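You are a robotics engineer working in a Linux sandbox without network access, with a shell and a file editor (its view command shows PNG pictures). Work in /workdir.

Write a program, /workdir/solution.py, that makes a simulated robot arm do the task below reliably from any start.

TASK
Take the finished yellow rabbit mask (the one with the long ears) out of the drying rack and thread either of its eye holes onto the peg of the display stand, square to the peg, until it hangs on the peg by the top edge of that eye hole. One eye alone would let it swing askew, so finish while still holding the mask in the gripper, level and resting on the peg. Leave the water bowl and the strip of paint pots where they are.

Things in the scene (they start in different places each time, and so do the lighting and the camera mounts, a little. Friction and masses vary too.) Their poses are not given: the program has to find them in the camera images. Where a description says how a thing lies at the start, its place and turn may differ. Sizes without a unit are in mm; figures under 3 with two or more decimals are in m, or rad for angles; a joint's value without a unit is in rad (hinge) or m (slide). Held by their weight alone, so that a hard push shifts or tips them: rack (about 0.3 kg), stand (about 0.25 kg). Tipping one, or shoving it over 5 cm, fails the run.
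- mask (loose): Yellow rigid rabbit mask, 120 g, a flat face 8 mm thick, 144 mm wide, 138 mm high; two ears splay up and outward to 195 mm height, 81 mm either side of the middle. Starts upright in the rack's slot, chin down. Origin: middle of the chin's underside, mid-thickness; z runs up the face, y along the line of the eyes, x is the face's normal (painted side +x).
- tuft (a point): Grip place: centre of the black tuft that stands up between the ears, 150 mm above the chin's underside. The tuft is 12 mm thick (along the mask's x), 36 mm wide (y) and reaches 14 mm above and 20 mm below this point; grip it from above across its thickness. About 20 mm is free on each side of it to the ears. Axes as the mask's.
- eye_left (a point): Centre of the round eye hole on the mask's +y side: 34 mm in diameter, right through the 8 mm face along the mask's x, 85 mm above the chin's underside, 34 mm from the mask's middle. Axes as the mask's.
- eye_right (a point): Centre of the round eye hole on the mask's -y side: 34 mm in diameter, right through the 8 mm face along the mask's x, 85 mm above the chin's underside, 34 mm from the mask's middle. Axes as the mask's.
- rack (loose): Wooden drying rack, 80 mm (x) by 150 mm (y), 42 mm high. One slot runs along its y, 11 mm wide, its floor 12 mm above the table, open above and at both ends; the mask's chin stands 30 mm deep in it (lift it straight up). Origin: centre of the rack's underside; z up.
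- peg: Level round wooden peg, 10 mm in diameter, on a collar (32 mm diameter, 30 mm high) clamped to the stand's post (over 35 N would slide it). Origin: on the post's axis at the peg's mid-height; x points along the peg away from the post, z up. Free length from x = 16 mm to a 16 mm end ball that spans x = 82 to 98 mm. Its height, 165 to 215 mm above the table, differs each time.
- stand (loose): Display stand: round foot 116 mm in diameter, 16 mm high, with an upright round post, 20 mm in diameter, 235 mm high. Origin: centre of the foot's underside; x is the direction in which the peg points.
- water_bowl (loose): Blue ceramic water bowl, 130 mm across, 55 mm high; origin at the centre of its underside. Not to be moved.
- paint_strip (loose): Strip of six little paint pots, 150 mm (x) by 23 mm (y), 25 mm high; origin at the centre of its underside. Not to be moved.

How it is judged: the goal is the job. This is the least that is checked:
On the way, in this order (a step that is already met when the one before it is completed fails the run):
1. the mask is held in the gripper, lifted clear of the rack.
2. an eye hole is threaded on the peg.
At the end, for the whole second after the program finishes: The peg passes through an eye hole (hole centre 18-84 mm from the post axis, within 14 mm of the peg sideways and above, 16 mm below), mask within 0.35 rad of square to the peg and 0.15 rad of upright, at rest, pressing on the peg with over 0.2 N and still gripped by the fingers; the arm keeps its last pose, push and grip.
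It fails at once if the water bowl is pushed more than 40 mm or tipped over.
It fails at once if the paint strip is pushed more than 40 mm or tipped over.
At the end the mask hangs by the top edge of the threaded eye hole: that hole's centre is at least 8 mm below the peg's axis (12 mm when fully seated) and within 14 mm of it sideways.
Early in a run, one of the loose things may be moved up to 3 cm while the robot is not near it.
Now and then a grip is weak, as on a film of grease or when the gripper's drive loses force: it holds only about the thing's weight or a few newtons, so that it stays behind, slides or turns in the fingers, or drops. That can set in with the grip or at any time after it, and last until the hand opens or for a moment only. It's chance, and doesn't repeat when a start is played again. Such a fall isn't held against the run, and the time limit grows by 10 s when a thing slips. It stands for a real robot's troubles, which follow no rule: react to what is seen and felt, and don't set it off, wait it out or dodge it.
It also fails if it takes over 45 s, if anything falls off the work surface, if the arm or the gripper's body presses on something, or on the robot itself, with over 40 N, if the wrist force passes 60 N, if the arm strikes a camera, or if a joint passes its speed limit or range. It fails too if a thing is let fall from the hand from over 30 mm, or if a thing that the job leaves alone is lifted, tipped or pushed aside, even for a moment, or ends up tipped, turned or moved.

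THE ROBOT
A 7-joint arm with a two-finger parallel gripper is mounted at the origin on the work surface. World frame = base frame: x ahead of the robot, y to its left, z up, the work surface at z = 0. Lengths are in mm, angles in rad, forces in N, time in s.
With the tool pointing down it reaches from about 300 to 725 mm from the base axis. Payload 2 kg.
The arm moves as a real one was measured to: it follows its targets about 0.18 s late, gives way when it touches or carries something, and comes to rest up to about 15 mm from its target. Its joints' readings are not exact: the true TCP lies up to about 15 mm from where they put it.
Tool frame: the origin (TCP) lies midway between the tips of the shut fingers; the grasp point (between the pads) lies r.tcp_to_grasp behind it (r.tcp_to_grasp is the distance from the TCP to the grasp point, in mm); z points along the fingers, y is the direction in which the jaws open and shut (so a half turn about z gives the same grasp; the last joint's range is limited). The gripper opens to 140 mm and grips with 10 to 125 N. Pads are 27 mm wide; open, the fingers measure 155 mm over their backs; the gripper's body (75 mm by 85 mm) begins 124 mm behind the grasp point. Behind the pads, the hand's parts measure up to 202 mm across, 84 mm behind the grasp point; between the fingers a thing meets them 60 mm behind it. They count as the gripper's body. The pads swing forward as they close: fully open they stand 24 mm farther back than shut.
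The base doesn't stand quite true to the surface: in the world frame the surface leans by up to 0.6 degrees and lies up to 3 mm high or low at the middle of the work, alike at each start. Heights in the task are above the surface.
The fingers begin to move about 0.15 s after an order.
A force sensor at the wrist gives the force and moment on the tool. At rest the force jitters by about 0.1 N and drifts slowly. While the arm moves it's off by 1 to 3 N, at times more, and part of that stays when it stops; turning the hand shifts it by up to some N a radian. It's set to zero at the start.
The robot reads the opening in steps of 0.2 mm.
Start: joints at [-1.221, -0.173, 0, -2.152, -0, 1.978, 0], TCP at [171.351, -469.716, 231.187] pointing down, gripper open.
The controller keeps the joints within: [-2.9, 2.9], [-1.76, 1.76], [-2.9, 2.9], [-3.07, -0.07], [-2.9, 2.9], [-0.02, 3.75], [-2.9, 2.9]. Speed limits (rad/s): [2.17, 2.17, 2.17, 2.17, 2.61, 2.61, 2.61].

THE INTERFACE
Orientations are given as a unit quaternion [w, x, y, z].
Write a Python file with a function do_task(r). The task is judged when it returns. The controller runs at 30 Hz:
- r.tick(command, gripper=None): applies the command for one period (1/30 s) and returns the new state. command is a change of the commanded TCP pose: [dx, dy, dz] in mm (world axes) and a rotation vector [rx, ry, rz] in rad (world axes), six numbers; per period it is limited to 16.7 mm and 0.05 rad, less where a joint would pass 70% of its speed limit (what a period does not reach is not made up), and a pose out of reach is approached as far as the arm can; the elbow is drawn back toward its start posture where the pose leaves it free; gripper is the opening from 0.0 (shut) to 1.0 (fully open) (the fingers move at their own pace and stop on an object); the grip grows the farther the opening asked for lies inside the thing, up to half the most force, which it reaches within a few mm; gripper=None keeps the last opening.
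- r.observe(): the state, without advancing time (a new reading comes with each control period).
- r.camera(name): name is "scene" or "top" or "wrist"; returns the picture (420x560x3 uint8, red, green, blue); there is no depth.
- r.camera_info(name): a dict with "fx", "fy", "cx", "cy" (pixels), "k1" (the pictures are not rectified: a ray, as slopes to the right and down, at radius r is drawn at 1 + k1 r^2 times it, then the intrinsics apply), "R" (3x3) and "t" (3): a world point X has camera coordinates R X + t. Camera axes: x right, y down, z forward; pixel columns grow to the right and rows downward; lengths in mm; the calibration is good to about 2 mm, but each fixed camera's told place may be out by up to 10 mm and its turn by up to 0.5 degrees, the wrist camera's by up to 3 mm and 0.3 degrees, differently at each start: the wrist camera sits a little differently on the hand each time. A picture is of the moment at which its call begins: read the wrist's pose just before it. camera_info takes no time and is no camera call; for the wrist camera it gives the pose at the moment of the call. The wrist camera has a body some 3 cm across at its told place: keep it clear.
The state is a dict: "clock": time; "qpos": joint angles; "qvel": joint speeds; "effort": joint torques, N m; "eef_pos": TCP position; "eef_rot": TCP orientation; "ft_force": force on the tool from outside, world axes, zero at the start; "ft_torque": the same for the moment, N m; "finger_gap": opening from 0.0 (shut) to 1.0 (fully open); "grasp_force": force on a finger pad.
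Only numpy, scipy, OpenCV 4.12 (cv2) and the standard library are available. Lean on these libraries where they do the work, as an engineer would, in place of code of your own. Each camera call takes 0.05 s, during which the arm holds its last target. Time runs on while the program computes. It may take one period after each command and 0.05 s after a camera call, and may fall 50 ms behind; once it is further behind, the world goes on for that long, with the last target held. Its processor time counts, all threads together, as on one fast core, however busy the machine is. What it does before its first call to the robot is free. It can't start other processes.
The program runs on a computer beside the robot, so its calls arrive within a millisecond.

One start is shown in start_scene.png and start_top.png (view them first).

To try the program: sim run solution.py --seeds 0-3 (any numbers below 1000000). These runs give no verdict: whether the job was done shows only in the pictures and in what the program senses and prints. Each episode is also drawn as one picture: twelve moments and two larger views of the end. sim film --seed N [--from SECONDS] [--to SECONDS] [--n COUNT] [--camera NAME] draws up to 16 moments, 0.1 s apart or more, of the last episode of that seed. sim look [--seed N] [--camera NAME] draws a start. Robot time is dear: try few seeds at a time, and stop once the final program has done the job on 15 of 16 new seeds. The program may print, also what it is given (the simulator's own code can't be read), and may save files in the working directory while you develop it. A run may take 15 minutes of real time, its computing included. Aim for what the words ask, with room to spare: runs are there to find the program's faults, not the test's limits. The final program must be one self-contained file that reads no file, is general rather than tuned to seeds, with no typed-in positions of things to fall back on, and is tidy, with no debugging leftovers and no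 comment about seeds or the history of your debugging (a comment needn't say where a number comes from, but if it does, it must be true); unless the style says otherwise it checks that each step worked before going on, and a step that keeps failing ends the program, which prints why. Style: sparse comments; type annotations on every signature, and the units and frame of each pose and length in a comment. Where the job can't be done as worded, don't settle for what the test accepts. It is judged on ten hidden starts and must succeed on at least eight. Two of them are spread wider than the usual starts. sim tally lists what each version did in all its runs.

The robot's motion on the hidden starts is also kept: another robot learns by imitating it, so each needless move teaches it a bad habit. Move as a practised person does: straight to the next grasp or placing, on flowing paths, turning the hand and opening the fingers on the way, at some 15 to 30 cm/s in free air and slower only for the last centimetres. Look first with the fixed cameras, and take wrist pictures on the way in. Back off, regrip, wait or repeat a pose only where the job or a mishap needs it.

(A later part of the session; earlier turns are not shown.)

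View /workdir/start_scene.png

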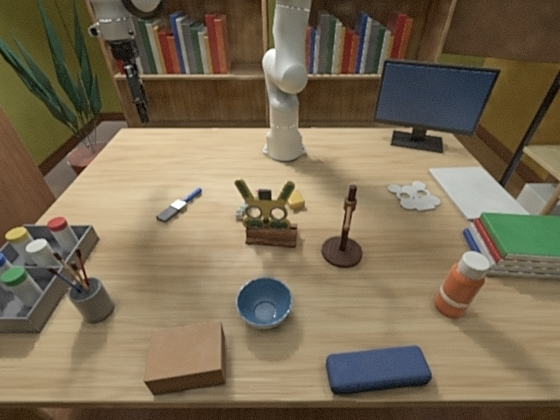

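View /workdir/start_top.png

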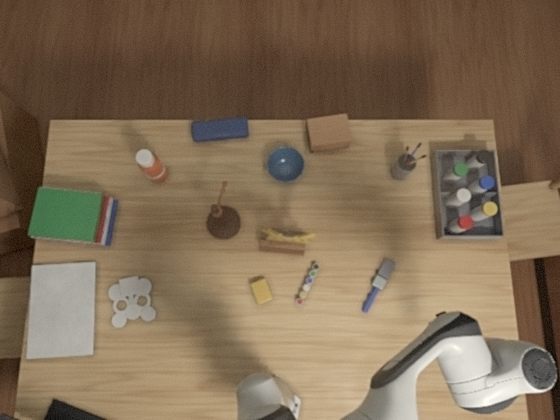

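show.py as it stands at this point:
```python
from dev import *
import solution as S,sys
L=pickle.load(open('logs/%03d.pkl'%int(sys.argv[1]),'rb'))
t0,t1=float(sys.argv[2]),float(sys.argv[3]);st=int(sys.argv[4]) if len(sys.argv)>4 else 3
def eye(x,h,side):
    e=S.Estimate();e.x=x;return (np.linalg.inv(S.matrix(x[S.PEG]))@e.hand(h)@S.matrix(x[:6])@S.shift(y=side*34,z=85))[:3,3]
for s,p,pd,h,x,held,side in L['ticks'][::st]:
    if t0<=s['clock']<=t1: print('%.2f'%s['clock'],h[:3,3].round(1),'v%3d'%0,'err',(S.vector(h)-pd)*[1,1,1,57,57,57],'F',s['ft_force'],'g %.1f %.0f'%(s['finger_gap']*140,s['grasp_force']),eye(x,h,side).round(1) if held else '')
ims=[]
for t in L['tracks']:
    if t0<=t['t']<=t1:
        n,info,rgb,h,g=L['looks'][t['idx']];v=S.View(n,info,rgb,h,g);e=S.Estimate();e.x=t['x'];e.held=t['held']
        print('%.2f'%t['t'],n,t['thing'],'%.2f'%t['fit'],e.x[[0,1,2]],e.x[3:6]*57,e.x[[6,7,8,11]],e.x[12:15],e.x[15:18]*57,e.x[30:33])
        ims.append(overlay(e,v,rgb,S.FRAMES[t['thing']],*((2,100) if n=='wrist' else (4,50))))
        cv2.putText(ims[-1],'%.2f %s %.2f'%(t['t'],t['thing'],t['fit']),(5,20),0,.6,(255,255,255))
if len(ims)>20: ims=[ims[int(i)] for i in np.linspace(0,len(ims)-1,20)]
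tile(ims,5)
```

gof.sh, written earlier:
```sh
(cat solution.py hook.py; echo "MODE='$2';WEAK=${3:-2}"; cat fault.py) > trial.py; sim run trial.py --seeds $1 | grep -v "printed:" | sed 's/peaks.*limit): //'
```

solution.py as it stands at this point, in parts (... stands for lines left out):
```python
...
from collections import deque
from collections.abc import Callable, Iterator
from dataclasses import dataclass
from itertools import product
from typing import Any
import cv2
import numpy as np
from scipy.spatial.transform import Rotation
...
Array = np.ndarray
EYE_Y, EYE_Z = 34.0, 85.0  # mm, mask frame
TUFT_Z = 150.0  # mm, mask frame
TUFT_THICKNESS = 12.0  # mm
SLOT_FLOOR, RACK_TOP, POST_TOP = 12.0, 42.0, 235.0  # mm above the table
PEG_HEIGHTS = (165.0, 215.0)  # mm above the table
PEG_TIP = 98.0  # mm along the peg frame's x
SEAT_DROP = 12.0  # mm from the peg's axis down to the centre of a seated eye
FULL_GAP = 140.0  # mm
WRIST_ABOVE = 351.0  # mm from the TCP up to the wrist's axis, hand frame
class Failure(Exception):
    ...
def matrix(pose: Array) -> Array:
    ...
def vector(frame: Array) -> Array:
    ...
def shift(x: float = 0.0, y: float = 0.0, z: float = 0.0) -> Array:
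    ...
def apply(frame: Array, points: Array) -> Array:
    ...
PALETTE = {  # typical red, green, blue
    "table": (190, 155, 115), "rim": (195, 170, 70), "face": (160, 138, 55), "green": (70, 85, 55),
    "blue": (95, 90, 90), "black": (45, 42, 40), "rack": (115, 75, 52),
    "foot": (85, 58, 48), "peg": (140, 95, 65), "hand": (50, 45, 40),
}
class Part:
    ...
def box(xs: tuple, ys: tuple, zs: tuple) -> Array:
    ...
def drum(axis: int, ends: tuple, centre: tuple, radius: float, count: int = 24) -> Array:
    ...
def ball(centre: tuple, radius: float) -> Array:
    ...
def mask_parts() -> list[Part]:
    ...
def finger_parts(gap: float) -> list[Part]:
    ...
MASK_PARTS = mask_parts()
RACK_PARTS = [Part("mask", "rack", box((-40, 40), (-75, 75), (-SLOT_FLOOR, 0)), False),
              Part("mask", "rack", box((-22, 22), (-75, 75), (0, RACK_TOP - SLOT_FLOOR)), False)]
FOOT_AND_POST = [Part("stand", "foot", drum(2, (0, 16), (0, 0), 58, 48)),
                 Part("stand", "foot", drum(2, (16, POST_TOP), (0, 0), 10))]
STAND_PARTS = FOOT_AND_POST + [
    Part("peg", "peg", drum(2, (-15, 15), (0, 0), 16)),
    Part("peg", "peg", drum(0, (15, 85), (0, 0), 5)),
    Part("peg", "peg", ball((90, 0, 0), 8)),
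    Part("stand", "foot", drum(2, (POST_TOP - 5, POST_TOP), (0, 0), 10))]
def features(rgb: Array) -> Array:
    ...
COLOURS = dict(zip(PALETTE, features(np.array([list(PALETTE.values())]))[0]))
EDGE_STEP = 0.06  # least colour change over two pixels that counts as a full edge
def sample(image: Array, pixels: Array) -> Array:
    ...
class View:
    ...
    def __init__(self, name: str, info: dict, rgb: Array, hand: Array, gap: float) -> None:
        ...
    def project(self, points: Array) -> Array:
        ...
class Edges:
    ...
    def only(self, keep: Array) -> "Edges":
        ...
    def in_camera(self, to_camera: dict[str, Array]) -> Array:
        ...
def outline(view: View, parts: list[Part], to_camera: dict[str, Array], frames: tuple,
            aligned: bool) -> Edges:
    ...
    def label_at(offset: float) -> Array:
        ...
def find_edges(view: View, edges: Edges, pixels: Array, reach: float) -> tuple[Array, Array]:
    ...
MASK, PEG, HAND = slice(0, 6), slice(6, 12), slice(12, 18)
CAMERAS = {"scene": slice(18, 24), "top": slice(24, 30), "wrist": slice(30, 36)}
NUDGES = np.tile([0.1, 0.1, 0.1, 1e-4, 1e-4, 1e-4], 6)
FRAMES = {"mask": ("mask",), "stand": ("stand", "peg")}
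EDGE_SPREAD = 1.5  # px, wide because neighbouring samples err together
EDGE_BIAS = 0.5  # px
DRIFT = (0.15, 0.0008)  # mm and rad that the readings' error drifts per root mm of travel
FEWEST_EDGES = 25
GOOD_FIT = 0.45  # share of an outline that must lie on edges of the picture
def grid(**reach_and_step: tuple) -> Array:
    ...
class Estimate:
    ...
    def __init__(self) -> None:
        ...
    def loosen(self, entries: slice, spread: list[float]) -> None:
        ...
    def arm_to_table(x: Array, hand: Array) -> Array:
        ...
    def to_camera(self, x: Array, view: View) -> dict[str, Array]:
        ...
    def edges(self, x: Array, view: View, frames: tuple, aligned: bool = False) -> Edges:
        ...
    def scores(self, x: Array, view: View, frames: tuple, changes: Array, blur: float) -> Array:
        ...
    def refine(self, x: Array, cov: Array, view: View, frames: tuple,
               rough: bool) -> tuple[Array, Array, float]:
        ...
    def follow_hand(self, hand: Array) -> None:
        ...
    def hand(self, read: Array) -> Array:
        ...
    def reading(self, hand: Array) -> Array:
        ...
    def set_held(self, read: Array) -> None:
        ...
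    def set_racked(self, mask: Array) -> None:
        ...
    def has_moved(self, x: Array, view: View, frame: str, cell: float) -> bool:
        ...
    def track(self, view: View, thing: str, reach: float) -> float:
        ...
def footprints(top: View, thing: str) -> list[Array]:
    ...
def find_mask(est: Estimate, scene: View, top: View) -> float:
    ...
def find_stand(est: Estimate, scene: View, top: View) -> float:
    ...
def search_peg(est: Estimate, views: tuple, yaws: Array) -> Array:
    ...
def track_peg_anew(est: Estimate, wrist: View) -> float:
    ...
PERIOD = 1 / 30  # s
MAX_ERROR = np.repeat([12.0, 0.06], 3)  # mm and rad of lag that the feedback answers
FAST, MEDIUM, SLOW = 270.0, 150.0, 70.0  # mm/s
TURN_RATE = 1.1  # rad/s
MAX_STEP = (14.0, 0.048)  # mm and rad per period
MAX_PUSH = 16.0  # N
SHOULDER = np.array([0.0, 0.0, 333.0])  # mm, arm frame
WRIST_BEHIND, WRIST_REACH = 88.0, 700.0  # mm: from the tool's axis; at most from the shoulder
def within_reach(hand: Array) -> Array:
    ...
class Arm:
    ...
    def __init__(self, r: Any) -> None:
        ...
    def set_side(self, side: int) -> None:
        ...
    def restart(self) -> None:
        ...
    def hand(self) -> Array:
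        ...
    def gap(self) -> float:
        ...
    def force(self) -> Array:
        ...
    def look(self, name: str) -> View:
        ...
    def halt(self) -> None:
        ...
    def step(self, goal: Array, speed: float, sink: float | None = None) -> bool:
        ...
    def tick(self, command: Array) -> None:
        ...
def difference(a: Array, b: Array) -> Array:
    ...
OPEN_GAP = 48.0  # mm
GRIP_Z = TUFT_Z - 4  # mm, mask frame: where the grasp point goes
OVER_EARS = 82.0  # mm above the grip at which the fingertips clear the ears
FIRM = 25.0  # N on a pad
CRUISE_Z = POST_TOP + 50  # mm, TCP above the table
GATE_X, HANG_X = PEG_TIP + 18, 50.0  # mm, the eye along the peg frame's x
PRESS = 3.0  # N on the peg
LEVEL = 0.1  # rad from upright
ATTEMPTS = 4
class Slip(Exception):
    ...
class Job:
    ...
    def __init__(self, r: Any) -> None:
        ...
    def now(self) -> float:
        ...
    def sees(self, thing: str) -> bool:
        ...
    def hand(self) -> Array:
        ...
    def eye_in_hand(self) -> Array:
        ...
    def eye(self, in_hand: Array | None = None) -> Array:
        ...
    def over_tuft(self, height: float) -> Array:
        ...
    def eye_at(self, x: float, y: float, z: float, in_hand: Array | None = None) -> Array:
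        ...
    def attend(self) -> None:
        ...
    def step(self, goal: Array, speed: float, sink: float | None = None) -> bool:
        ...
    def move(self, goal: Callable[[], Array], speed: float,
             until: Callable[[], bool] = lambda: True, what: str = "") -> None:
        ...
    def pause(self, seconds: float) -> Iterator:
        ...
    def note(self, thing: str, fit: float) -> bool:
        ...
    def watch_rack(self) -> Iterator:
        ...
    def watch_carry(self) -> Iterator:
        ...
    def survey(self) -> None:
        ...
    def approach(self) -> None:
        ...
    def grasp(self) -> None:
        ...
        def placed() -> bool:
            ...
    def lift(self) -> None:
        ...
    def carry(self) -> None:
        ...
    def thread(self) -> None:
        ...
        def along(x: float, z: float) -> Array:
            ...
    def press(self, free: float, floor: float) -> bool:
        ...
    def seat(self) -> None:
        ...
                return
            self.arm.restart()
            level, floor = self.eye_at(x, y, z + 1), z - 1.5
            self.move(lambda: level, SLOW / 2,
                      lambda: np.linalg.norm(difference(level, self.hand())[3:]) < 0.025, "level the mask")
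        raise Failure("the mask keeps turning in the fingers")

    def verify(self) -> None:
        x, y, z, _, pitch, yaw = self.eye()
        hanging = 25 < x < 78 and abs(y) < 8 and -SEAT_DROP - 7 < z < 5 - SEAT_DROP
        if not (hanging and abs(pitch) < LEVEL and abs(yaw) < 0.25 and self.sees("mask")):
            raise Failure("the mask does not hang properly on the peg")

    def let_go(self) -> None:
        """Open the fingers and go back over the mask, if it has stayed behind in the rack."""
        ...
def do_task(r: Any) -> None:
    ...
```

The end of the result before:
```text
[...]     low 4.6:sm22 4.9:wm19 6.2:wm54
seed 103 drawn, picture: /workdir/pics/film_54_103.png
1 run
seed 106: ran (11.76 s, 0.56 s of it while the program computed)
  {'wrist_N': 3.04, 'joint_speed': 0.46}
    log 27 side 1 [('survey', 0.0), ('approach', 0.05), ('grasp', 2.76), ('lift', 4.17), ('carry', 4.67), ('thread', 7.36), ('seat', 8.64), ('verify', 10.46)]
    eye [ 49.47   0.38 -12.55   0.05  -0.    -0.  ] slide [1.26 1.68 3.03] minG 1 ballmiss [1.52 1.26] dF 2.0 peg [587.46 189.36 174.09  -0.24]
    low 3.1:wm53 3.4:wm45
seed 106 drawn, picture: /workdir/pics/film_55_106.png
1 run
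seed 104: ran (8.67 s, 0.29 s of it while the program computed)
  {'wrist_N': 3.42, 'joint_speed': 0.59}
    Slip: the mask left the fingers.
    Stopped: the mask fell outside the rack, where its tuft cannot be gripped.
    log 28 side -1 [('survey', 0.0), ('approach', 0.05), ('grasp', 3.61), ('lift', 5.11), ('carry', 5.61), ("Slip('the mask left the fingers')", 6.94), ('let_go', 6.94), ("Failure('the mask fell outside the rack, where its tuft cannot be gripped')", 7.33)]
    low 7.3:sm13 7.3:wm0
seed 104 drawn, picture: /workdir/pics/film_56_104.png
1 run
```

```bash
cd /workdir; cat >> fault.py <<'E'
if MODE=='weak' and WEAK<1.05: LEVEL=0.04
if MODE=='flip':
    _ss=Arm.set_side
    Arm.set_side=lambda self,s:_ss(self,-s)
E
sh gof.sh 106 weak 1.0; sh gof.sh 101-102 flip
```

```text
seed 106: ran (18.75 s, 0.37 s of it while the program computed)
  {'wrist_N': 3.21, 'joint_speed': 0.45}
    Stopped: the mask keeps turning in the fingers.
    log 29 side 1 [('survey', 0.0), ('approach', 0.05), ('grasp', 2.52), ('lift', 4.03), ('carry', 4.53), ('thread', 7.25), ('seat', 8.53), ("Failure('the mask keeps turning in the fingers')", 17.4)]
    eye [46.36  7.59 -9.68  0.01  0.   -0.  ] slide [ 6.31  5.04 33.5 ] minG 0 ballmiss [1.56 1.43] dF -0.8 peg [587.49 190.81 173.06  -0.01]
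    low 2.9:wm53 3.1:wm51 10.9:ws15 13.0:ws40 13.5:wm29 15.5:ws22
seed 106 drawn, picture: /workdir/pics/film_57_106.png
1 run
seed 101: ran (12.01 s, 0.59 s of it while the program computed)
  {'wrist_N': 3.24, 'joint_speed': 0.32}
    log 30 side -1 [('survey', 0.0), ('approach', 0.05), ('grasp', 3.74), ('lift', 5.17), ('carry', 5.67), ('thread', 8.07), ('seat', 9.36), ('verify', 10.71)]
    eye [ 47.12  -0.86 -10.81   0.    -0.    -0.  ] slide [0.82 2.29 0.51] minG 62 ballmiss [3.34 3.08] dF 2.4 peg [518.42  97.97 167.64  -0.1 ]
    low 7.2:ws0
seed 102: ran (12.9 s, 0.33 s of it while the program computed)
  {'wrist_N': 4.13, 'joint_speed': 0.59}
    log 31 side 1 [('survey', 0.0), ('approach', 0.05), ('grasp', 3.57), ('lift', 5.0), ('carry', 5.5), ('thread', 8.8), ('seat', 10.12), ('verify', 11.6)]
    eye [ 47.96  -0.01 -10.83   0.    -0.01  -0.  ] slide [1.62 4.92 0.6 ] minG 62 ballmiss [0.49 1.37] dF 2.5 peg [ 510.88 -172.44  192.63    0.04]
    low 7.5:ws0
seed 101 drawn, picture: /workdir/pics/film_59_101.png
seed 102 drawn, picture: /workdir/pics/film_59_102.png
2 run
```

```bash
cd /workdir; python3 show.py 29 8.5 14 3 | cut -c1-150
```

View /workdir/z.png

```text
8.50 [649.2 137.8 215.7] v  0 err [ 1.21 -2.    1.29 -0.14  0.05  0.27] F [ 1.51 -0.36 -1.63] g 12.0 1 [58.3 -2.3 -2.8]
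8.60 [644.5 139.3 212.7] v  0 err [ 0.48 -1.57  0.01 -0.14  0.07  0.35] F [ 1.56 -0.86 -1.57] g 12.0 1 [53.4 -1.9 -5.9]
8.75 [639.5 141.  209. ] v  0 err [-1.94 -0.62 -2.1  -0.11  0.07  0.41] F [ 1.66 -0.26 -1.24] g 12.0 1 [ 47.9  -1.5 -10. ]
8.85 [638.4 141.  207.7] v  0 err [-2.91 -0.78 -2.33 -0.12  0.04  0.38] F [ 1.13 -0.84 -0.94] g 12.0 1 [ 47.4  -1.8 -10.1]
8.95 [638.7 140.5 206.7] v  0 err [-2.62 -1.4  -1.78 -0.08 -0.02  0.29] F [ 1.87 -0.34 -1.41] g 12.0 1 [ 47.9  -2.3 -11. ]
9.10 [639.  139.8 205.6] v  0 err [-2.19 -2.2  -0.83 -0.05 -0.09  0.24] F [ 1.69 -0.62 -1.12] g 12.0 1 [ 48.3  -2.6 -11.8]
9.20 [638.8 140.1 205.3] v  0 err [-2.32 -1.97 -0.62 -0.03 -0.09  0.23] F [ 1.89 -0.3  -1.02] g 12.0 1 [ 48.1  -2.4 -12.1]
9.35 [638.5 141.1 205. ] v  0 err [-2.55 -0.9  -0.57 -0.02 -0.1   0.17] F [ 1.75 -0.2  -1.05] g 12.0 1 [ 48.   -1.6 -12.3]
9.45 [638.5 141.4 204.8] v  0 err [-2.58 -0.56 -0.68 -0.02 -0.11  0.12] F [ 1.83 -0.48 -0.37] g 12.0 1 [ 47.9  -1.3 -12.5]
9.60 [638.6 141.3 204.7] v  0 err [-2.49 -0.75 -0.76 -0.01 -0.11  0.03] F [ 1.71 -0.33 -0.16] g 12.0 1 [ 47.9  -1.6 -12.5]
9.70 [638.6 141.1 204.4] v  0 err [-2.46 -0.98 -0.99 -0.01 -0.09 -0.03] F [ 1.84 -0.73 -0.1 ] g 12.0 1 [ 48.   -1.8 -12.8]
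9.85 [638.9 140.6 203.5] v  0 err [-2.12 -1.47 -1.89 -0.03 -0.08 -0.11] F [ 1.64 -0.84  0.08] g 12.0 1 [ 48.5  -2.3 -13.6]
9.95 [639.2 140.4 202.9] v  0 err [-1.84 -1.7  -2.53 -0.05 -0.09 -0.15] F [ 1.64 -1.22  0.4 ] g 12.0 1 [ 48.9  -2.5 -14.2]
10.10 [639.5 140.2 202.1] v  0 err [-1.49 -1.91 -3.29 -0.07 -0.1  -0.2 ] F [ 1.51 -1.01  0.71] g 12.0 1 [ 49.3   1.4 -12.3]
10.20 [639.6 140.1 201.9] v  0 err [-1.39 -2.   -3.55 -0.08 -0.1  -0.22] F [ 1.73 -1.04  0.79] g 12.0 1 [ 49.4   1.3 -12.6]
10.35 [639.7 140.1 201.8] v  0 err [-1.37 -2.01 -3.63 -0.09 -0.1  -0.26] F [ 1.77 -1.02  1.  ] g 12.0 1 [ 49.4   1.3 -12.8]
10.45 [639.7 140.1 201.8] v  0 err [ 0.02 -0.01 -0.03 -0.   -0.   -0.02] F [ 1.97 -1.16  0.76] g 12.0 1 [ 49.5   1.3 -12.7]
10.55 [639.7 140.1 201.7] v  0 err [-0.02 -0.09 -0.18  0.09 -0.02 -0.03] F [ 1.85 -1.56  0.69] g 12.0 1 [ 49.5   1.3 -12.7]
10.70 [639.4 141.3 201.7] v  0 err [-0.53  0.47 -1.15  0.98 -0.09 -0.04] F [ 2.54 -2.5   1.15] g 12.0 1 [ 48.9   2.7 -12.7]
10.80 [638.9 144.1 201.8] v  0 err [-1.27  2.55 -1.95  1.8  -0.17 -0.19] F [ 2.51 -1.65  0.08] g 12.0 1 [ 47.9   5.1 -12.6]
10.95 [637.7 147.8 202.6] v  0 err [-2.72  5.48 -2.22  1.65 -0.14 -0.06] F [ 2.07 -1.47  0.21] g 12.0 1 [ 45.7   7.5 -12.9]
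11.05 [637.9 148.2 202.9] v  0 err [-2.63  5.79 -1.96  1.07 -0.05  0.01] F [ 1.58 -0.76  0.09] g 12.0 1 [ 45.6   7.4 -12.9]
11.20 [638.  147.1 202.3] v  0 err [-2.53  4.66 -2.6   0.48  0.29 -0.  ] F [ 1.51 -0.85  0.36] g 12.0 1 [ 45.4   6.3 -13.9]
11.30 [638.2 146.2 201.8] v  0 err [-2.26  3.8  -3.09  0.35  0.41 -0.07] F [ 1.8  -0.58  0.7 ] g 12.0 1 [ 45.9   5.5 -14.4]
11.45 [638.6 145.4 201.2] v  0 err [-1.91  2.97 -3.66  0.26  0.43 -0.14] F [ 1.15 -0.44  0.17] g 12.0 1 [ 47.6  -1.6 -13.4]
11.55 [638.6 145.2 201.2] v  0 err [-1.85  2.82 -3.7   0.22  0.42 -0.14] F [ 1.29 -0.62  0.26] g 12.0 1 [ 47.7  -1.8 -13.5]
11.70 [638.7 145.2 201.2] v  0 err [-1.79  2.79 -3.66  0.17  0.39 -0.13] F [ 1.21 -0.46  0.22] g 12.0 1 [ 48.3   5.6 -10.2]
11.80 [638.7 145.2 201.3] v  0 err [-1.77  2.79 -3.64  0.14  0.37 -0.13] F [ 1.41 -0.35  0.17] g 12.0 1 [ 48.4   5.6 -10.2]
11.95 [638.7 145.  201.1] v  0 err [-1.74  2.55 -3.78  0.08  0.35 -0.13] F [ 1.6  -0.63  0.32] g 12.0 1 [ 48.4   4.4 -10.2]
12.05 [638.8 144.8 201. ] v  0 err [-1.71  2.38 -3.87  0.05  0.35 -0.14] F [ 1.25 -0.53  0.43] g 12.0 1 [ 48.6   3.9 -10.5]
12.15 [638.8 144.6 200.9] v  0 err [-1.69  2.18 -4.    0.01  0.34 -0.15] F [ 1.43 -0.43  0.07] g 12.0 1 [ 48.7   3.7 -10.6]
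12.30 [638.8 144.4 200.8] v  0 err [ 0.01 -0.08 -0.05 -0.02 -0.01 -0.  ] F [ 1.51 -0.32 -0.2 ] g 12.0 1 [ 48.8   4.  -10.5]
12.40 [638.9 144.3 200.8] v  0 err [ 0.04 -0.13 -0.08  0.01 -0.02 -0.04] F [ 1.54 -0.47 -0.13] g 12.0 1 [ 48.9   3.9 -10.5]
12.55 [638.9 144.4 201. ] v  0 err [-0.5  -0.52 -0.61  0.6   0.06 -0.56] F [ 1.69 -1.34 -1.04] g 12.0 0 [ 48.7   3.1 -10.3]
12.65 [639.  143.7 201.7] v  0 err [-1.31 -2.08 -1.11  0.75  0.05 -0.79] F [ 2.   -1.84 -0.61] g 12.0 0 [ 48.3   1.6 -10.5]
12.80 [640.2 147.3 203.5] v  0 err [-1.41  0.3  -1.18  0.48 -0.06 -0.42] F [ 1.46 -0.06 -0.56] g 12.0 1 [47.7  8.1 -9.9]
12.90 [641.3 150.8 203.9] v  0 err [-0.78  3.33 -1.33  0.41 -0.06 -0.2 ] F [ 1.27  0.15 -0.3 ] g 12.0 0 [ 47.7  11.3 -10. ]
13.05 [642.3 150.6 203.9] v  0 err [ 0.05  3.36 -1.48  0.29  0.06 -0.2 ] F [ 1.6   0.08 -0.57] g 12.0 1 [ 48.4  10.6 -10.5]
13.15 [642.8 147.1 203.2] v  0 err [ 0.48  1.05 -2.01  0.38  0.09 -0.17] F [ 1.44 -0.24 -0.66] g 12.0 1 [ 49.5   6.7 -11.7]
13.30 [642.9 142.  201.1] v  0 err [ 0.55 -3.47 -4.03 -0.66  0.17  0.2 ] F [ 1.31 -1.   -0.78] g 12.0 1 [ 49.8   9.8 -12.2]
13.40 [643.  141.2 200.3] v  0 err [ 0.64 -4.25 -4.78 -1.19  0.19  0.43] F [ 1.44 -0.02 -0.26] g 12.0 1 [ 49.8   8.7 -13.4]
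13.55 [643.1 141.2 200.5] v  0 err [ 0.78 -4.22 -4.58 -1.4   0.17  0.49] F [ 1.32 -0.24 -0.89] g 12.0 1 [ 49.9   8.6 -13.3]
13.70 [643.3 141.1 200.6] v  0 err [ 1.02 -4.32 -4.55 -1.46  0.14  0.5 ] F [ 1.21  0.07 -1.02] g 12.0 1 [51.7  8.5 -9.2]
13.80 [643.5 141.  200.6] v  0 err [ 1.15 -4.39 -4.53 -1.49  0.12  0.49] F [ 1.32 -0.14 -1.21] g 12.0 1 [51.9  8.4 -9.2]
13.95 [643.6 140.9 200.6] v  0 err [ 1.32 -4.54 -4.51 -1.55  0.08  0.49] F [ 1.25 -0.17 -0.83] g 12.0 1 [51.8  7.1 -8.6]
8.67 wrist mask 0.81 [  -0.01   -1.67 -126.28] [-0.51 -0.17  0.09] [587.29 189.56 175.27  -0.23] [-12.89   3.4   -2.34] [0.74 1.99 0.24] [ 0.18  0.26 
8.75 wrist stand 0.75 [  -0.01   -1.68 -126.39] [-0.52 -0.17  0.09] [587.34 189.58 175.08  -0.23] [-12.38   3.19  -1.21] [0.67 1.82 0.49] [ 0.17  0.3 
8.95 scene mask 0.72 [  -0.01   -1.64 -126.26] [-0.52 -0.17  0.1 ] [587.36 189.58 175.08  -0.23] [-12.5    3.35  -1.07] [0.69 1.86 0.49] [ 0.17  0.3  
9.20 wrist mask 0.80 [  -0.01   -1.74 -126.65] [-0.51 -0.16  0.08] [587.36 189.57 175.08  -0.23] [-12.55   3.39  -1.01] [0.69 1.87 0.49] [ 0.18  0.31 
9.28 wrist stand 0.88 [  -0.01   -1.73 -126.68] [-0.51 -0.16  0.08] [587.38 189.58 174.97  -0.23] [-12.25   3.2   -0.63] [0.64 1.77 0.54] [ 0.18  0.32
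9.48 scene mask 0.70 [  -0.     -1.87 -126.59] [-0.56 -0.16  0.08] [587.41 189.56 174.97  -0.23] [-12.34   3.11  -0.58] [0.63 1.79 0.51] [ 0.18  0.31 
9.73 wrist mask 0.74 [  -0.01   -2.03 -126.77] [-0.49 -0.15  0.07] [587.41 189.55 174.97  -0.23] [-12.36   3.13  -0.55] [0.63 1.8  0.51] [ 0.17  0.31 
9.82 wrist stand 0.88 [  -0.01   -2.05 -126.79] [-0.49 -0.15  0.07] [587.41 189.54 174.85  -0.23] [-12.29   3.19  -0.46] [0.64 1.77 0.52] [ 0.17  0.31
10.02 scene mask 0.71 [  -0.01    7.12 -126.02] [ 2.93 -0.15  0.07] [587.43 189.54 174.85  -0.23] [-12.29   3.25  -0.46] [0.65 1.78 0.52] [ 0.17  0.31
10.27 wrist mask 0.76 [  -0.01    7.26 -126.2 ] [ 3.   -0.14  0.06] [587.42 189.55 174.85  -0.23] [-12.38   3.26  -0.43] [0.65 1.79 0.52] [ 0.15  0.31
10.35 wrist stand 0.88 [  -0.01    7.28 -126.17] [ 3.   -0.14  0.06] [587.41 189.55 174.76  -0.23] [-12.31   3.2   -0.43] [0.63 1.77 0.53] [ 0.15  0.3
10.55 scene mask 0.72 [  -0.01    8.12 -126.12] [ 3.3  -0.14  0.07] [587.39 189.46 174.76  -0.23] [-12.37   3.11  -0.45] [0.64 1.78 0.56] [ 0.17  0.31
10.80 wrist mask 0.66 [  -0.01    8.19 -126.41] [ 3.45 -0.13  0.07] [587.36 189.48 174.76  -0.23] [-12.42   3.13  -0.4 ] [0.64 1.79 0.55] [ 0.16  0.31
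10.88 wrist stand 0.15 [  -0.01    8.19 -126.41] [ 3.45 -0.13  0.07] [587.36 189.48 174.76  -0.23] [-12.42   3.13  -0.4 ] [0.64 1.79 0.55] [ 0.16  0.3
11.08 scene mask 0.73 [  -0.      8.94 -126.48] [ 3.72 -0.13  0.08] [587.35 189.42 174.76  -0.23] [-12.64   3.23  -0.41] [0.69 1.81 0.61] [ 0.18  0.33
11.33 wrist mask 0.57 [  -0.01    8.99 -126.03] [ 4.   -0.13  0.07] [587.37 189.43 174.76  -0.23] [-12.55   3.18  -0.47] [0.68 1.8  0.6 ] [ 0.16  0.34
11.42 wrist stand 0.83 [  -0.      9.13 -126.1 ] [ 4.07 -0.13  0.08] [587.34 189.59 174.23  -0.16] [-12.1    0.87   0.31] [0.42 1.79 0.6 ] [ 0.18  0.3
11.62 scene mask 0.69 [  -0.     22.93 -124.28] [ 8.34 -0.13  0.08] [587.35 189.59 174.23  -0.16] [-12.09   0.93   0.31] [0.43 1.8  0.62] [ 0.19  0.29
11.87 wrist mask 0.70 [   0.     21.55 -124.22] [ 8.21 -0.11  0.14] [587.3  189.67 174.2   -0.16] [-11.99   1.25   0.32] [0.46 1.8  0.65] [ 0.29  0.28
11.95 wrist stand 0.83 [   0.     21.61 -124.2 ] [ 8.21 -0.11  0.14] [587.29 189.7  174.35  -0.16] [-11.93   0.98   0.31] [0.46 1.81 0.66] [ 0.29  0.3
12.15 scene mask 0.70 [   0.     22.03 -123.97] [ 8.33 -0.11  0.15] [587.28 189.76 174.34  -0.16] [-11.88   1.32   0.32] [0.49 1.81 0.69] [ 0.31  0.29
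12.40 wrist mask 0.70 [   0.     21.6  -123.92] [ 8.35 -0.1   0.16] [587.27 189.77 174.34  -0.16] [-11.88   1.36   0.31] [0.5  1.82 0.71] [ 0.33  0.29
12.48 wrist stand 0.84 [   0.     21.64 -123.9 ] [ 8.36 -0.1   0.17] [587.27 189.81 174.23  -0.16] [-11.92   1.08   0.3 ] [0.48 1.83 0.72] [ 0.34  0.3
12.68 scene mask 0.71 [   0.     30.55 -124.  ] [11.38 -0.1   0.17] [587.29 189.81 174.23  -0.16] [-11.94   1.16   0.28] [0.5  1.83 0.7 ] [ 0.34  0.31
12.93 wrist mask 0.72 [   0.01   29.65 -124.19] [11.2  -0.1   0.21] [587.24 189.84 174.23  -0.16] [-11.96   1.49   0.25] [0.54 1.84 0.7 ] [ 0.41  0.29
13.02 wrist stand 0.40 [   0.01   29.65 -124.19] [11.2  -0.1   0.21] [587.24 189.84 174.23  -0.16] [-11.96   1.49   0.25] [0.54 1.84 0.7 ] [ 0.41  0.2
13.22 scene mask 0.73 [   0.01   49.53 -121.62] [18.97 -0.09  0.21] [587.26 189.84 174.23  -0.16] [-12.12   2.36   0.06] [0.66 1.87 0.68] [ 0.4   0.28
13.47 wrist mask 0.29 [   0.01   49.53 -121.62] [18.97 -0.09  0.21] [587.26 189.84 174.23  -0.16] [-12.12   2.36   0.06] [0.66 1.87 0.68] [ 0.4   0.28
13.55 wrist stand 0.69 [  -0.01   52.79 -121.31] [19.24 -0.1   0.22] [587.21 189.85 174.19  -0.08] [-12.02  -1.18   1.03] [0.31 1.89 0.66] [ 0.49  0.4
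13.58 scene mask 0.70 [  -0.01   64.65 -116.74] [24.02 -0.1   0.23] [587.25 189.83 174.18  -0.08] [-11.95  -1.07   1.02] [0.32 1.9  0.67] [ 0.49  0.37
13.83 wrist mask 0.74 [  -0.01   64.03 -116.54] [24.37 -0.07  0.17] [587.26 189.9  174.15  -0.08] [-11.88  -0.82   1.02] [0.33 1.91 0.77] [ 0.37  0.32
13.92 wrist stand 0.83 [  -0.02   64.15 -116.54] [24.37 -0.08  0.18] [587.25 189.95 173.8   -0.08] [-12.06  -1.13   0.94] [0.33 1.91 0.79] [ 0.4   0.4
```

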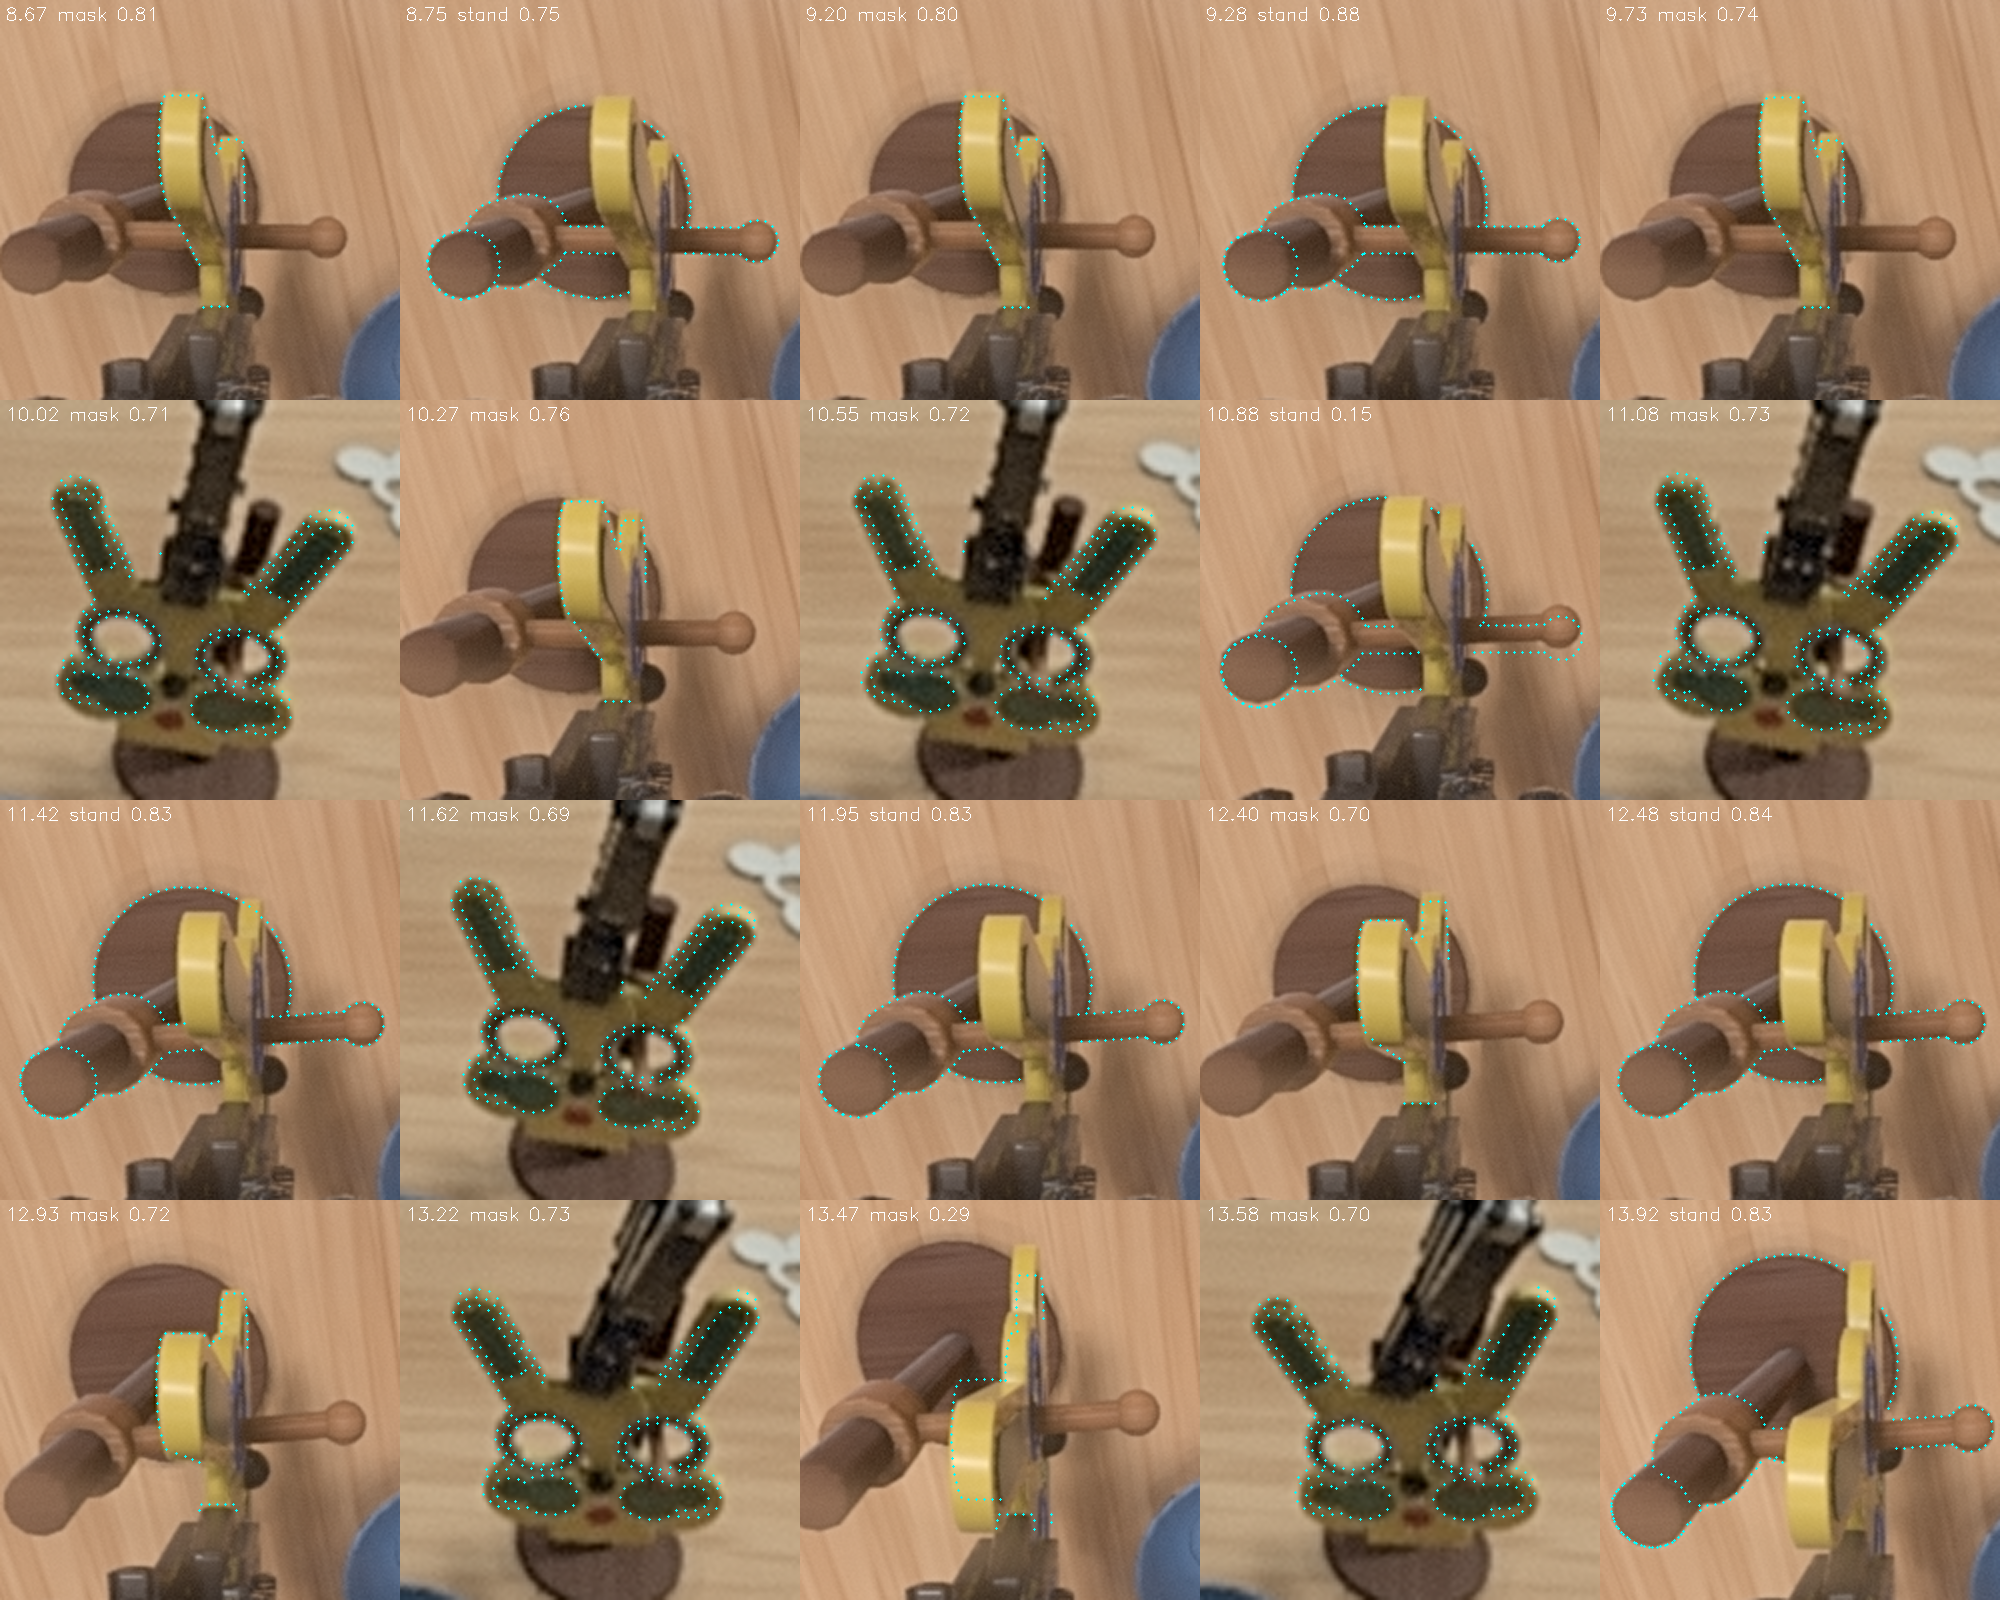

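```bash
cd /workdir; python3 - <<'E'
s=open('solution.py').read()
def cut(a,b,new):
    global s
    i=s.index(a);j=s.index(b,i) if b else len(s);s=s[:i]+new+s[j:]
cut('    def press','    def verify','''    def press(self) -> None:
        """Sink until the peg pushes back; a grip that gives way is pressed only lightly."""
        free, in_hand = self.arm.force()[2], self.eye_in_hand()
        loaded_at = -np.inf  # mm, the eye's height in the peg frame when the push set in
        steady, touched, deadline = 0, False, self.now() + 5.0
        while steady < 9:
            if self.now() > deadline:
                raise Failure("could not rest the mask on the peg")
            push, height = self.arm.force()[2] - free, self.eye(in_hand)[2]
            if height > 5 - SEAT_DROP and push < 2 * PRESS:
                push = 0.0  # too high for contact: the sensor's error
            loaded_at = max(loaded_at, height) if push > 1.2 else -np.inf
            touched = touched or push > 1.0 or height < -SEAT_DROP
            gave_way = height < max(loaded_at - 1.5, -SEAT_DROP - 6)
            bearing = gave_way or PRESS - 0.7 < push < PRESS + 2.5
            steady = steady + 1 if bearing else 0
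            sink = 0.0 if bearing else np.clip(0.2 * (PRESS - push), -0.2, 0.45)
            if touched:  # steering sideways now would drag the stand
                self.arm.tick(np.array([0, 0, -sink, 0, 0, 0]))
                self.attend()
            else:
                self.step(self.eye_at(HANG_X, 0, -SEAT_DROP), SLOW, sink)

    def level(self) -> None:
        """Lift a mask that has turned in the fingers off the peg and set it upright."""
        self.arm.restart()
        raised = shift(z=SEAT_DROP - 2) @ self.hand()
        self.move(lambda: raised, SLOW, lambda: (raised - self.hand())[2, 3] < 4, "lift the mask off the peg")
        self.move(lambda: self.eye_at(HANG_X, 0, 0), SLOW / 8,
                  lambda: abs(self.eye()[3]) < LEVEL / 3 and abs(self.eye()[1]) < 2, "level the mask")
        self.move(lambda: self.eye_at(HANG_X, 0, 4.5 - SEAT_DROP), SLOW / 2, lambda: self.eye()[2] < -4,
                  "lower the mask")

    def seat(self) -> None:
        """Rest the mask on the peg, upright."""
        for _ in range(ATTEMPTS):
            self.press()
            if abs(self.eye()[3]) < LEVEL:
                return
            self.level()
        raise Failure("the mask keeps turning in the fingers")

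''')
s=s.replace('''    def verify(self) -> None:
''','''    def verify(self) -> None:
        """Check in the latest pictures that the eye hangs on the peg, square to it."""
''')
open('solution.py','w').write(s)
s=open('fault.py').read().replace("if MODE=='weak' and WEAK<1.05: LEVEL=0.04","""if MODE=='weak' and WEAK<1.05:
    LEVEL=0.03;_lv=Job.level
    def _l(self):
        global LEVEL
        LEVEL=0.1;print('level',self.now(),self.eye());_lv(self);print('done',self.now(),self.eye())
    Job.level=_l""")
open('fault.py','w').write(s)
E
sh gof.sh 106 weak 1.0; sed -n '/^# -* motion/,/def lift/p' solution.py
```

```text
seed 106: ran (19.77 s, 0.64 s of it while the program computed)
  {'wrist_N': 3.44, 'joint_speed': 0.45}
    level 10.5167 [ 4.95153876e+01  1.16059155e+00 -1.23597979e+01  5.97112378e-02
     -2.49649656e-03 -5.11854387e-03]
    done 13.2167 [ 5.10037067e+01  2.20933849e-01 -4.49727790e+00 -4.75062722e-03
      5.63685057e-03 -1.87823004e-03]
    level 14.5333 [ 5.27024120e+01  5.55794772e+00 -1.14880677e+01  1.08389521e-01
      3.85502700e-04 -8.27467665e-03]
    done 17.0167 [ 5.06857630e+01 -5.43955920e-01 -4.01473208e+00 -3.97708130e-03
      4.33831495e-03 -2.91182604e-03]
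    log 32 side 1 [('survey', 0.0), ('approach', 0.05), ('grasp', 2.78), ('lift', 4.2), ('carry', 4.7), ('thread', 7.38), ('seat', 8.73), ('verify', 18.42)]
    eye [ 52.42   2.63 -11.52   0.08  -0.    -0.01] slide [ 1.5   1.81 16.08] minG 1 ballmiss [1.13 1.35] dF 1.8 peg [587.66 189.07 173.72  -0.23]
    low 3.2:wm48 17.9:wm30
seed 106 drawn, picture: /workdir/pics/film_60_106.png
1 run
# ---------------------------------------------------------------- motion

PERIOD = 1 / 30  # s
MAX_ERROR = np.repeat([12.0, 0.06], 3)  # mm and rad of lag that the feedback answers
FAST, MEDIUM, SLOW = 270.0, 150.0, 70.0  # mm/s
TURN_RATE = 1.1  # rad/s
MAX_STEP = (14.0, 0.048)  # mm and rad per period
MAX_PUSH = 16.0  # N
SHOULDER = np.array([0.0, 0.0, 333.0])  # mm, arm frame
WRIST_BEHIND, WRIST_REACH = 88.0, 700.0  # mm: from the tool's axis; at most from the shoulder


def within_reach(hand: Array) -> Array:
    """Lean the hand (4x4, mm, table frame) about its TCP as far as a long reach needs."""
    outward = hand[:3, 3] * [1, 1, 0] / np.hypot(*hand[:2, 3])
    leans = Rotation.from_rotvec(np.outer(np.linspace(0, 0.3, 61), np.cross(outward, [0, 0, 1])))
    wrists = hand[:3, 3] + leans.apply(WRIST_ABOVE * hand[:3, 2] - WRIST_BEHIND * outward)
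    too_far = np.linalg.norm(wrists - SHOULDER, axis=1) > WRIST_REACH
    leaned = hand.copy()
    leaned[:3, :3] = leans[min(int(too_far.sum()), 60)].as_matrix() @ hand[:3, :3]
    return leaned


class Arm:
    """Leads a marker toward goals, smooths its path and makes the arm follow that path."""

    def __init__(self, r: Any) -> None:
        self.r = r
        self.state = r.observe()
        self.opening: float | None = None
        self.forces: deque = deque(maxlen=5)
        self.force_zero = np.zeros(3)  # N, follows the sensor's shift as the hand turns
        self.set_side(1)

    def set_side(self, side: int) -> None:
        """Choose the half turn of the tool that puts the wrist camera on the hand's +y or -y."""
        self.side = side
        self.tool_to_hand = np.array([[0, -side, 0], [-side, 0, 0], [0, 0, -1.0]])
        self.restart()

    def restart(self) -> None:
        """Begin a new path where the hand is."""
        self.marker = vector(self.hand())  # mm and rad, arm frame
        self.trail = deque([self.marker] * 14, maxlen=14)
        self.path = deque([self.marker] * 9, maxlen=9)  # the arm trails about 0.2 s behind this
        self.owed = np.zeros(6)  # mm and rad not yet commanded
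        self.error = np.zeros(6)  # mm and rad
        self.time = self.r.observe()["clock"]

    def hand(self) -> Array:
        """The hand's pose as read, 4x4 in mm, arm frame."""
        frame = shift(*self.state["eef_pos"])
        tool = Rotation.from_quat(self.state["eef_rot"], scalar_first=True)
        frame[:3, :3] = tool.as_matrix() @ self.tool_to_hand
        return frame

    def gap(self) -> float:
        """The finger opening in mm."""
        return FULL_GAP * self.state["finger_gap"]

    def force(self) -> Array:
        """The smoothed force on the tool in N, world axes."""
        return np.mean(self.forces, axis=0)

    def look(self, name: str) -> View:
        self.state = self.r.observe()
        info = self.r.camera_info(name)
        return View(name, info, self.r.camera(name), self.hand(), self.gap())

    def halt(self) -> None:
        """Bring the marker back to where the smoothed path has got to."""
        self.marker = self.path[-1]
        self.trail.extend([self.marker] * len(self.trail))

    def step(self, goal: Array, speed: float, sink: float | None = None) -> bool:
        """One period toward `goal` (pose in mm and rad, arm frame) at `speed` mm/s.

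        `sink`, in mm per period, takes over the height. Returns whether the marker has arrived.
        """
        self.state = self.r.observe()
        missed = int(np.clip(round((self.state["clock"] - self.time) / PERIOD), 0, 2))
        self.time = max(self.time + missed * PERIOD, self.state["clock"] - PERIOD / 2) + PERIOD
        self.path.extend([self.path[-1]] * missed)
        for _ in range(1 + missed):
            left = goal - self.marker
            periods = max(np.linalg.norm(left[:3]) / speed, np.linalg.norm(left[3:]) / TURN_RATE) / PERIOD
            self.marker = self.marker + left / max(periods, 1.0)
            self.trail.append(self.marker)
        smooth = np.average(self.trail, axis=0, weights=np.hanning(len(self.trail) + 2)[1:-1])
        expected = np.mean(list(self.path)[:-2], axis=0)
        error = np.clip(difference(matrix(expected), self.hand()), -MAX_ERROR, MAX_ERROR)
        error *= np.interp(np.linalg.norm((smooth - self.path[0])[:3]), [25, 60], [1.0, 0.3])
        self.owed += difference(matrix(smooth), matrix(self.path[-1]))
        self.owed += 0.45 * (error - self.error) + 0.11 * (1 + missed) * error
        self.error = error
        self.path.append(smooth)
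        if sink is not None:
            self.owed[2] = -sink
        command = self.owed / max(1.0, *np.linalg.norm(self.owed.reshape(2, 3), axis=1) / MAX_STEP)
        self.owed = self.owed - command
        self.tick(command)
        return periods <= 1.0

    def tick(self, command: Array) -> None:
        """Change the target by `command` (mm and rad, world axes) without any correction."""
        self.state = self.r.tick(command, self.opening)
        self.forces.append(self.state["ft_force"])
        self.force_zero += 0.03 * (self.force() - self.force_zero)
        if np.linalg.norm(self.force() - self.force_zero) > MAX_PUSH:
            raise Failure("the hand ran into something")


def difference(a: Array, b: Array) -> Array:
    """The move [mm, rotation vector in rad] from b to a, both 4x4, along their parent's axes."""
    return np.r_[a[:3, 3] - b[:3, 3], Rotation.from_matrix(a[:3, :3] @ b[:3, :3].T).as_rotvec()]


# ---------------------------------------------------------------- the job

OPEN_GAP = 48.0  # mm
GRIP_Z = TUFT_Z - 4  # mm, mask frame: where the grasp point goes
OVER_EARS = 82.0  # mm above the grip at which the fingertips clear the ears
FIRM = 25.0  # N on a pad
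CRUISE_Z = POST_TOP + 50  # mm, TCP above the table
GATE_X, HANG_X = PEG_TIP + 18, 50.0  # mm, the eye along the peg frame's x
PRESS = 3.0  # N on the peg
LEVEL = 0.1  # rad from upright
ATTEMPTS = 4


class Slip(Exception):
    """The mask is not, or no longer, well held."""


class Job:
    """The steps of the task. `watch` takes and digests pictures, a little in each period."""

    def __init__(self, r: Any) -> None:
        self.arm, self.est = Arm(r), Estimate()
        self.grip = shift(z=GRIP_Z - r.tcp_to_grasp)  # the hand in the mask frame, mm
        self.watch: Iterator = iter(())
        self.seen = {"mask": -np.inf, "stand": -np.inf}  # s, last good picture from close by
        self.racked = np.eye(4)  # the mask as it stood when gripped, mm, table frame

    def now(self) -> float:
        return self.arm.state["clock"]

    def sees(self, thing: str) -> bool:
        return self.now() - self.seen[thing] < 1.0

    def hand(self) -> Array:
        """The hand, 4x4 in mm, table frame."""
        return self.est.hand(self.arm.hand())

    def eye_in_hand(self) -> Array:
        """The held mask's eye under the wrist camera, 4x4 in mm, hand frame."""
        return matrix(self.est.x[MASK]) @ shift(y=self.arm.side * EYE_Y, z=EYE_Z)

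    def eye(self, in_hand: Array | None = None) -> Array:
        """That eye's pose in mm and rad in the peg frame; `in_hand` overrides eye_in_hand()."""
        in_hand = self.eye_in_hand() if in_hand is None else in_hand
        return vector(np.linalg.inv(matrix(self.est.x[PEG])) @ self.hand() @ in_hand)

    def over_tuft(self, height: float) -> Array:
        """The hand `height` mm above its grip on the racked mask, 4x4 in mm, table frame."""
        pose = self.est.x[MASK].copy()
        pose[4] = np.clip(pose[4], -0.03, 0.03)  # the fingers will right a mask that leans
        return shift(z=height) @ matrix(vector(matrix(pose) @ self.grip) * [1, 1, 1, 0, 0, 1])

    def eye_at(self, x: float, y: float, z: float, in_hand: Array | None = None) -> Array:
        """The hand (4x4, mm, table frame) that has the eye at x, y, z mm in the peg frame."""
        in_hand = self.eye_in_hand() if in_hand is None else in_hand
        target = matrix(self.est.x[PEG]) @ shift(x, y, z)
        hand = within_reach(target @ np.linalg.inv(in_hand))
        return shift(*target[:3, 3] - (hand @ in_hand)[:3, 3]) @ hand

    def attend(self) -> None:
        """What is done in every period besides moving."""
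        if self.est.held and self.arm.gap() < TUFT_THICKNESS / 2:
            raise Slip("the mask left the fingers")
        next(self.watch, None)

    def step(self, goal: Array, speed: float, sink: float | None = None) -> bool:
        """One period toward the hand pose `goal` (4x4, mm, table frame) at `speed` mm/s."""
        arrived = self.arm.step(vector(self.est.reading(goal)), speed, sink)
        self.attend()
        return arrived

    def move(self, goal: Callable[[], Array], speed: float,
             until: Callable[[], bool] = lambda: True, what: str = "") -> None:
        """Head for `goal` (hand, 4x4, mm, table frame) at `speed` mm/s and stay `until` true."""
        while not self.step(goal(), speed):
            pass
        deadline = self.now() + 4.0
        while not until():
            if self.now() > deadline:
                raise Failure(f"could not {what}")
            self.step(goal(), speed)

    def pause(self, seconds: float) -> Iterator:
        end = self.now() + seconds
        yield
        while self.now() < end:
            yield

    def note(self, thing: str, fit: float) -> bool:
        """Record a good sighting."""
        if fit >= GOOD_FIT:
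            self.seen[thing] = self.now()
        return fit >= GOOD_FIT

    def watch_rack(self) -> Iterator:
        """Wrist pictures of the mask on the way in; the scene camera helps if they miss it."""
        while True:
            away = (self.hand() @ shift(y=self.arm.side * 35) - self.over_tuft(0))[:3, 3]
            if np.hypot(*away[:2]) < 90 and (away[2] > 25 or not self.sees("mask")):
                fit = self.est.track(self.arm.look("wrist"), "mask", 20 if self.sees("mask") else 55)
                if not self.note("mask", fit) and not self.sees("mask"):
                    yield
                    self.est.track(self.arm.look("scene"), "mask", 45)
                yield from self.pause(0.25)
            else:
                yield

    def watch_carry(self) -> Iterator:
        """Wrist and scene pictures in turn, of the held mask and of the stand."""
        close_looks, last_fit = 0, 0.0
        while True:
            view = self.arm.look("wrist")
            self.est.loosen(MASK, [0, 0.7, 0.7, 0.006, 0, 0])
            fit = self.est.track(view, "mask", 0)
            in_place = self.note("mask", fit) and fit > last_fit - 0.2
            last_fit = fit
            if not in_place:
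                self.est.loosen(MASK, [0, 5, 5, 0.05, 0, 0])
            along, aside = self.eye()[0], abs(self.eye()[1])
            if aside < 125:
                yield
                fit = self.est.track(view, "stand", 12 if close_looks > 1 and self.sees("stand") else 40)
                if fit < GOOD_FIT and aside < 70 and along > PEG_TIP + 10 and not self.sees("stand"):
                    fit = track_peg_anew(self.est, view)
                close_looks += self.note("stand", fit)
            yield from self.pause(0.2 if in_place else 0)
            view = self.arm.look("scene")
            self.note("mask", self.est.track(view, "mask", 12 if in_place else 40))
            yield
            if aside > 125:
                self.est.track(view, "stand", 40)
            yield from self.pause(0.15)

    def survey(self) -> None:
        """Find both things with the fixed cameras and choose how to turn the hand."""
        for _ in range(ATTEMPTS):
            self.est = Estimate()
            scene, top = self.arm.look("scene"), self.arm.look("top")
            if find_mask(self.est, scene, top) >= GOOD_FIT and find_stand(self.est, scene, top) >= GOOD_FIT:
                break
        else:
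            raise Failure("could not find the mask and the stand")
        mask, peg = self.est.x[MASK], self.est.x[PEG]
        # The camera should lead on the way to the peg, if the last joint's range allows it.
        side = -1 if (np.linalg.inv(matrix(peg)) @ matrix(mask))[1, 3] > 0 else 1
        last_joint = [side * (np.arctan2(p[1], p[0]) - p[5]) + np.pi / 2 for p in (mask, peg)]
        self.arm.set_side(side if max(last_joint) < 2.75 else -side)
        self.est.last_hand = None

    def approach(self) -> None:
        """Cross over to the rack above the post's height, turning the hand on the way."""
        start, end = vector(self.hand()), vector(self.over_tuft(0))
        length = np.linalg.norm((end - start)[:2])
        self.arm.opening = OPEN_GAP / FULL_GAP
        self.watch = self.watch_rack()
        for share in (min(90 / length, 0.4), max(1 - 45 / length, 0.6)):
            point = start + share * (end - start)
            point[2] = CRUISE_Z
            self.move(lambda: matrix(point), FAST)
        self.move(lambda: self.over_tuft(OVER_EARS), MEDIUM, lambda: self.sees("mask"),
                  "see the mask from the wrist")

    def grasp(self) -> None:
        """Down between the ears and close on the tuft."""
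        def placed() -> bool:
            return bool(np.all(np.abs(np.linalg.inv(self.over_tuft(0)) @ self.hand())[:3, 3] < [2.5, 4, 5]))

        if (self.hand() - self.over_tuft(0))[2, 3] > 25:
            self.move(lambda: self.over_tuft(25), MEDIUM)
        self.move(lambda: self.over_tuft(0), SLOW, placed, "reach the tuft")
        self.watch = iter(())
        self.arm.opening = 0.0
        self.racked = matrix(self.est.x[MASK] * [1, 1, 1, 0, 0, 1])
        goal, deadline = self.over_tuft(0), self.now() + 0.9
        while self.arm.state["grasp_force"] < FIRM and self.now() < deadline:
            self.step(goal, SLOW)
        if self.arm.state["grasp_force"] < FIRM or abs(self.arm.gap() - TUFT_THICKNESS) > 4:
            raise Slip("the fingers did not close firmly on the tuft")
        self.est.set_held(self.arm.hand())

    def lift(self) -> None:
```

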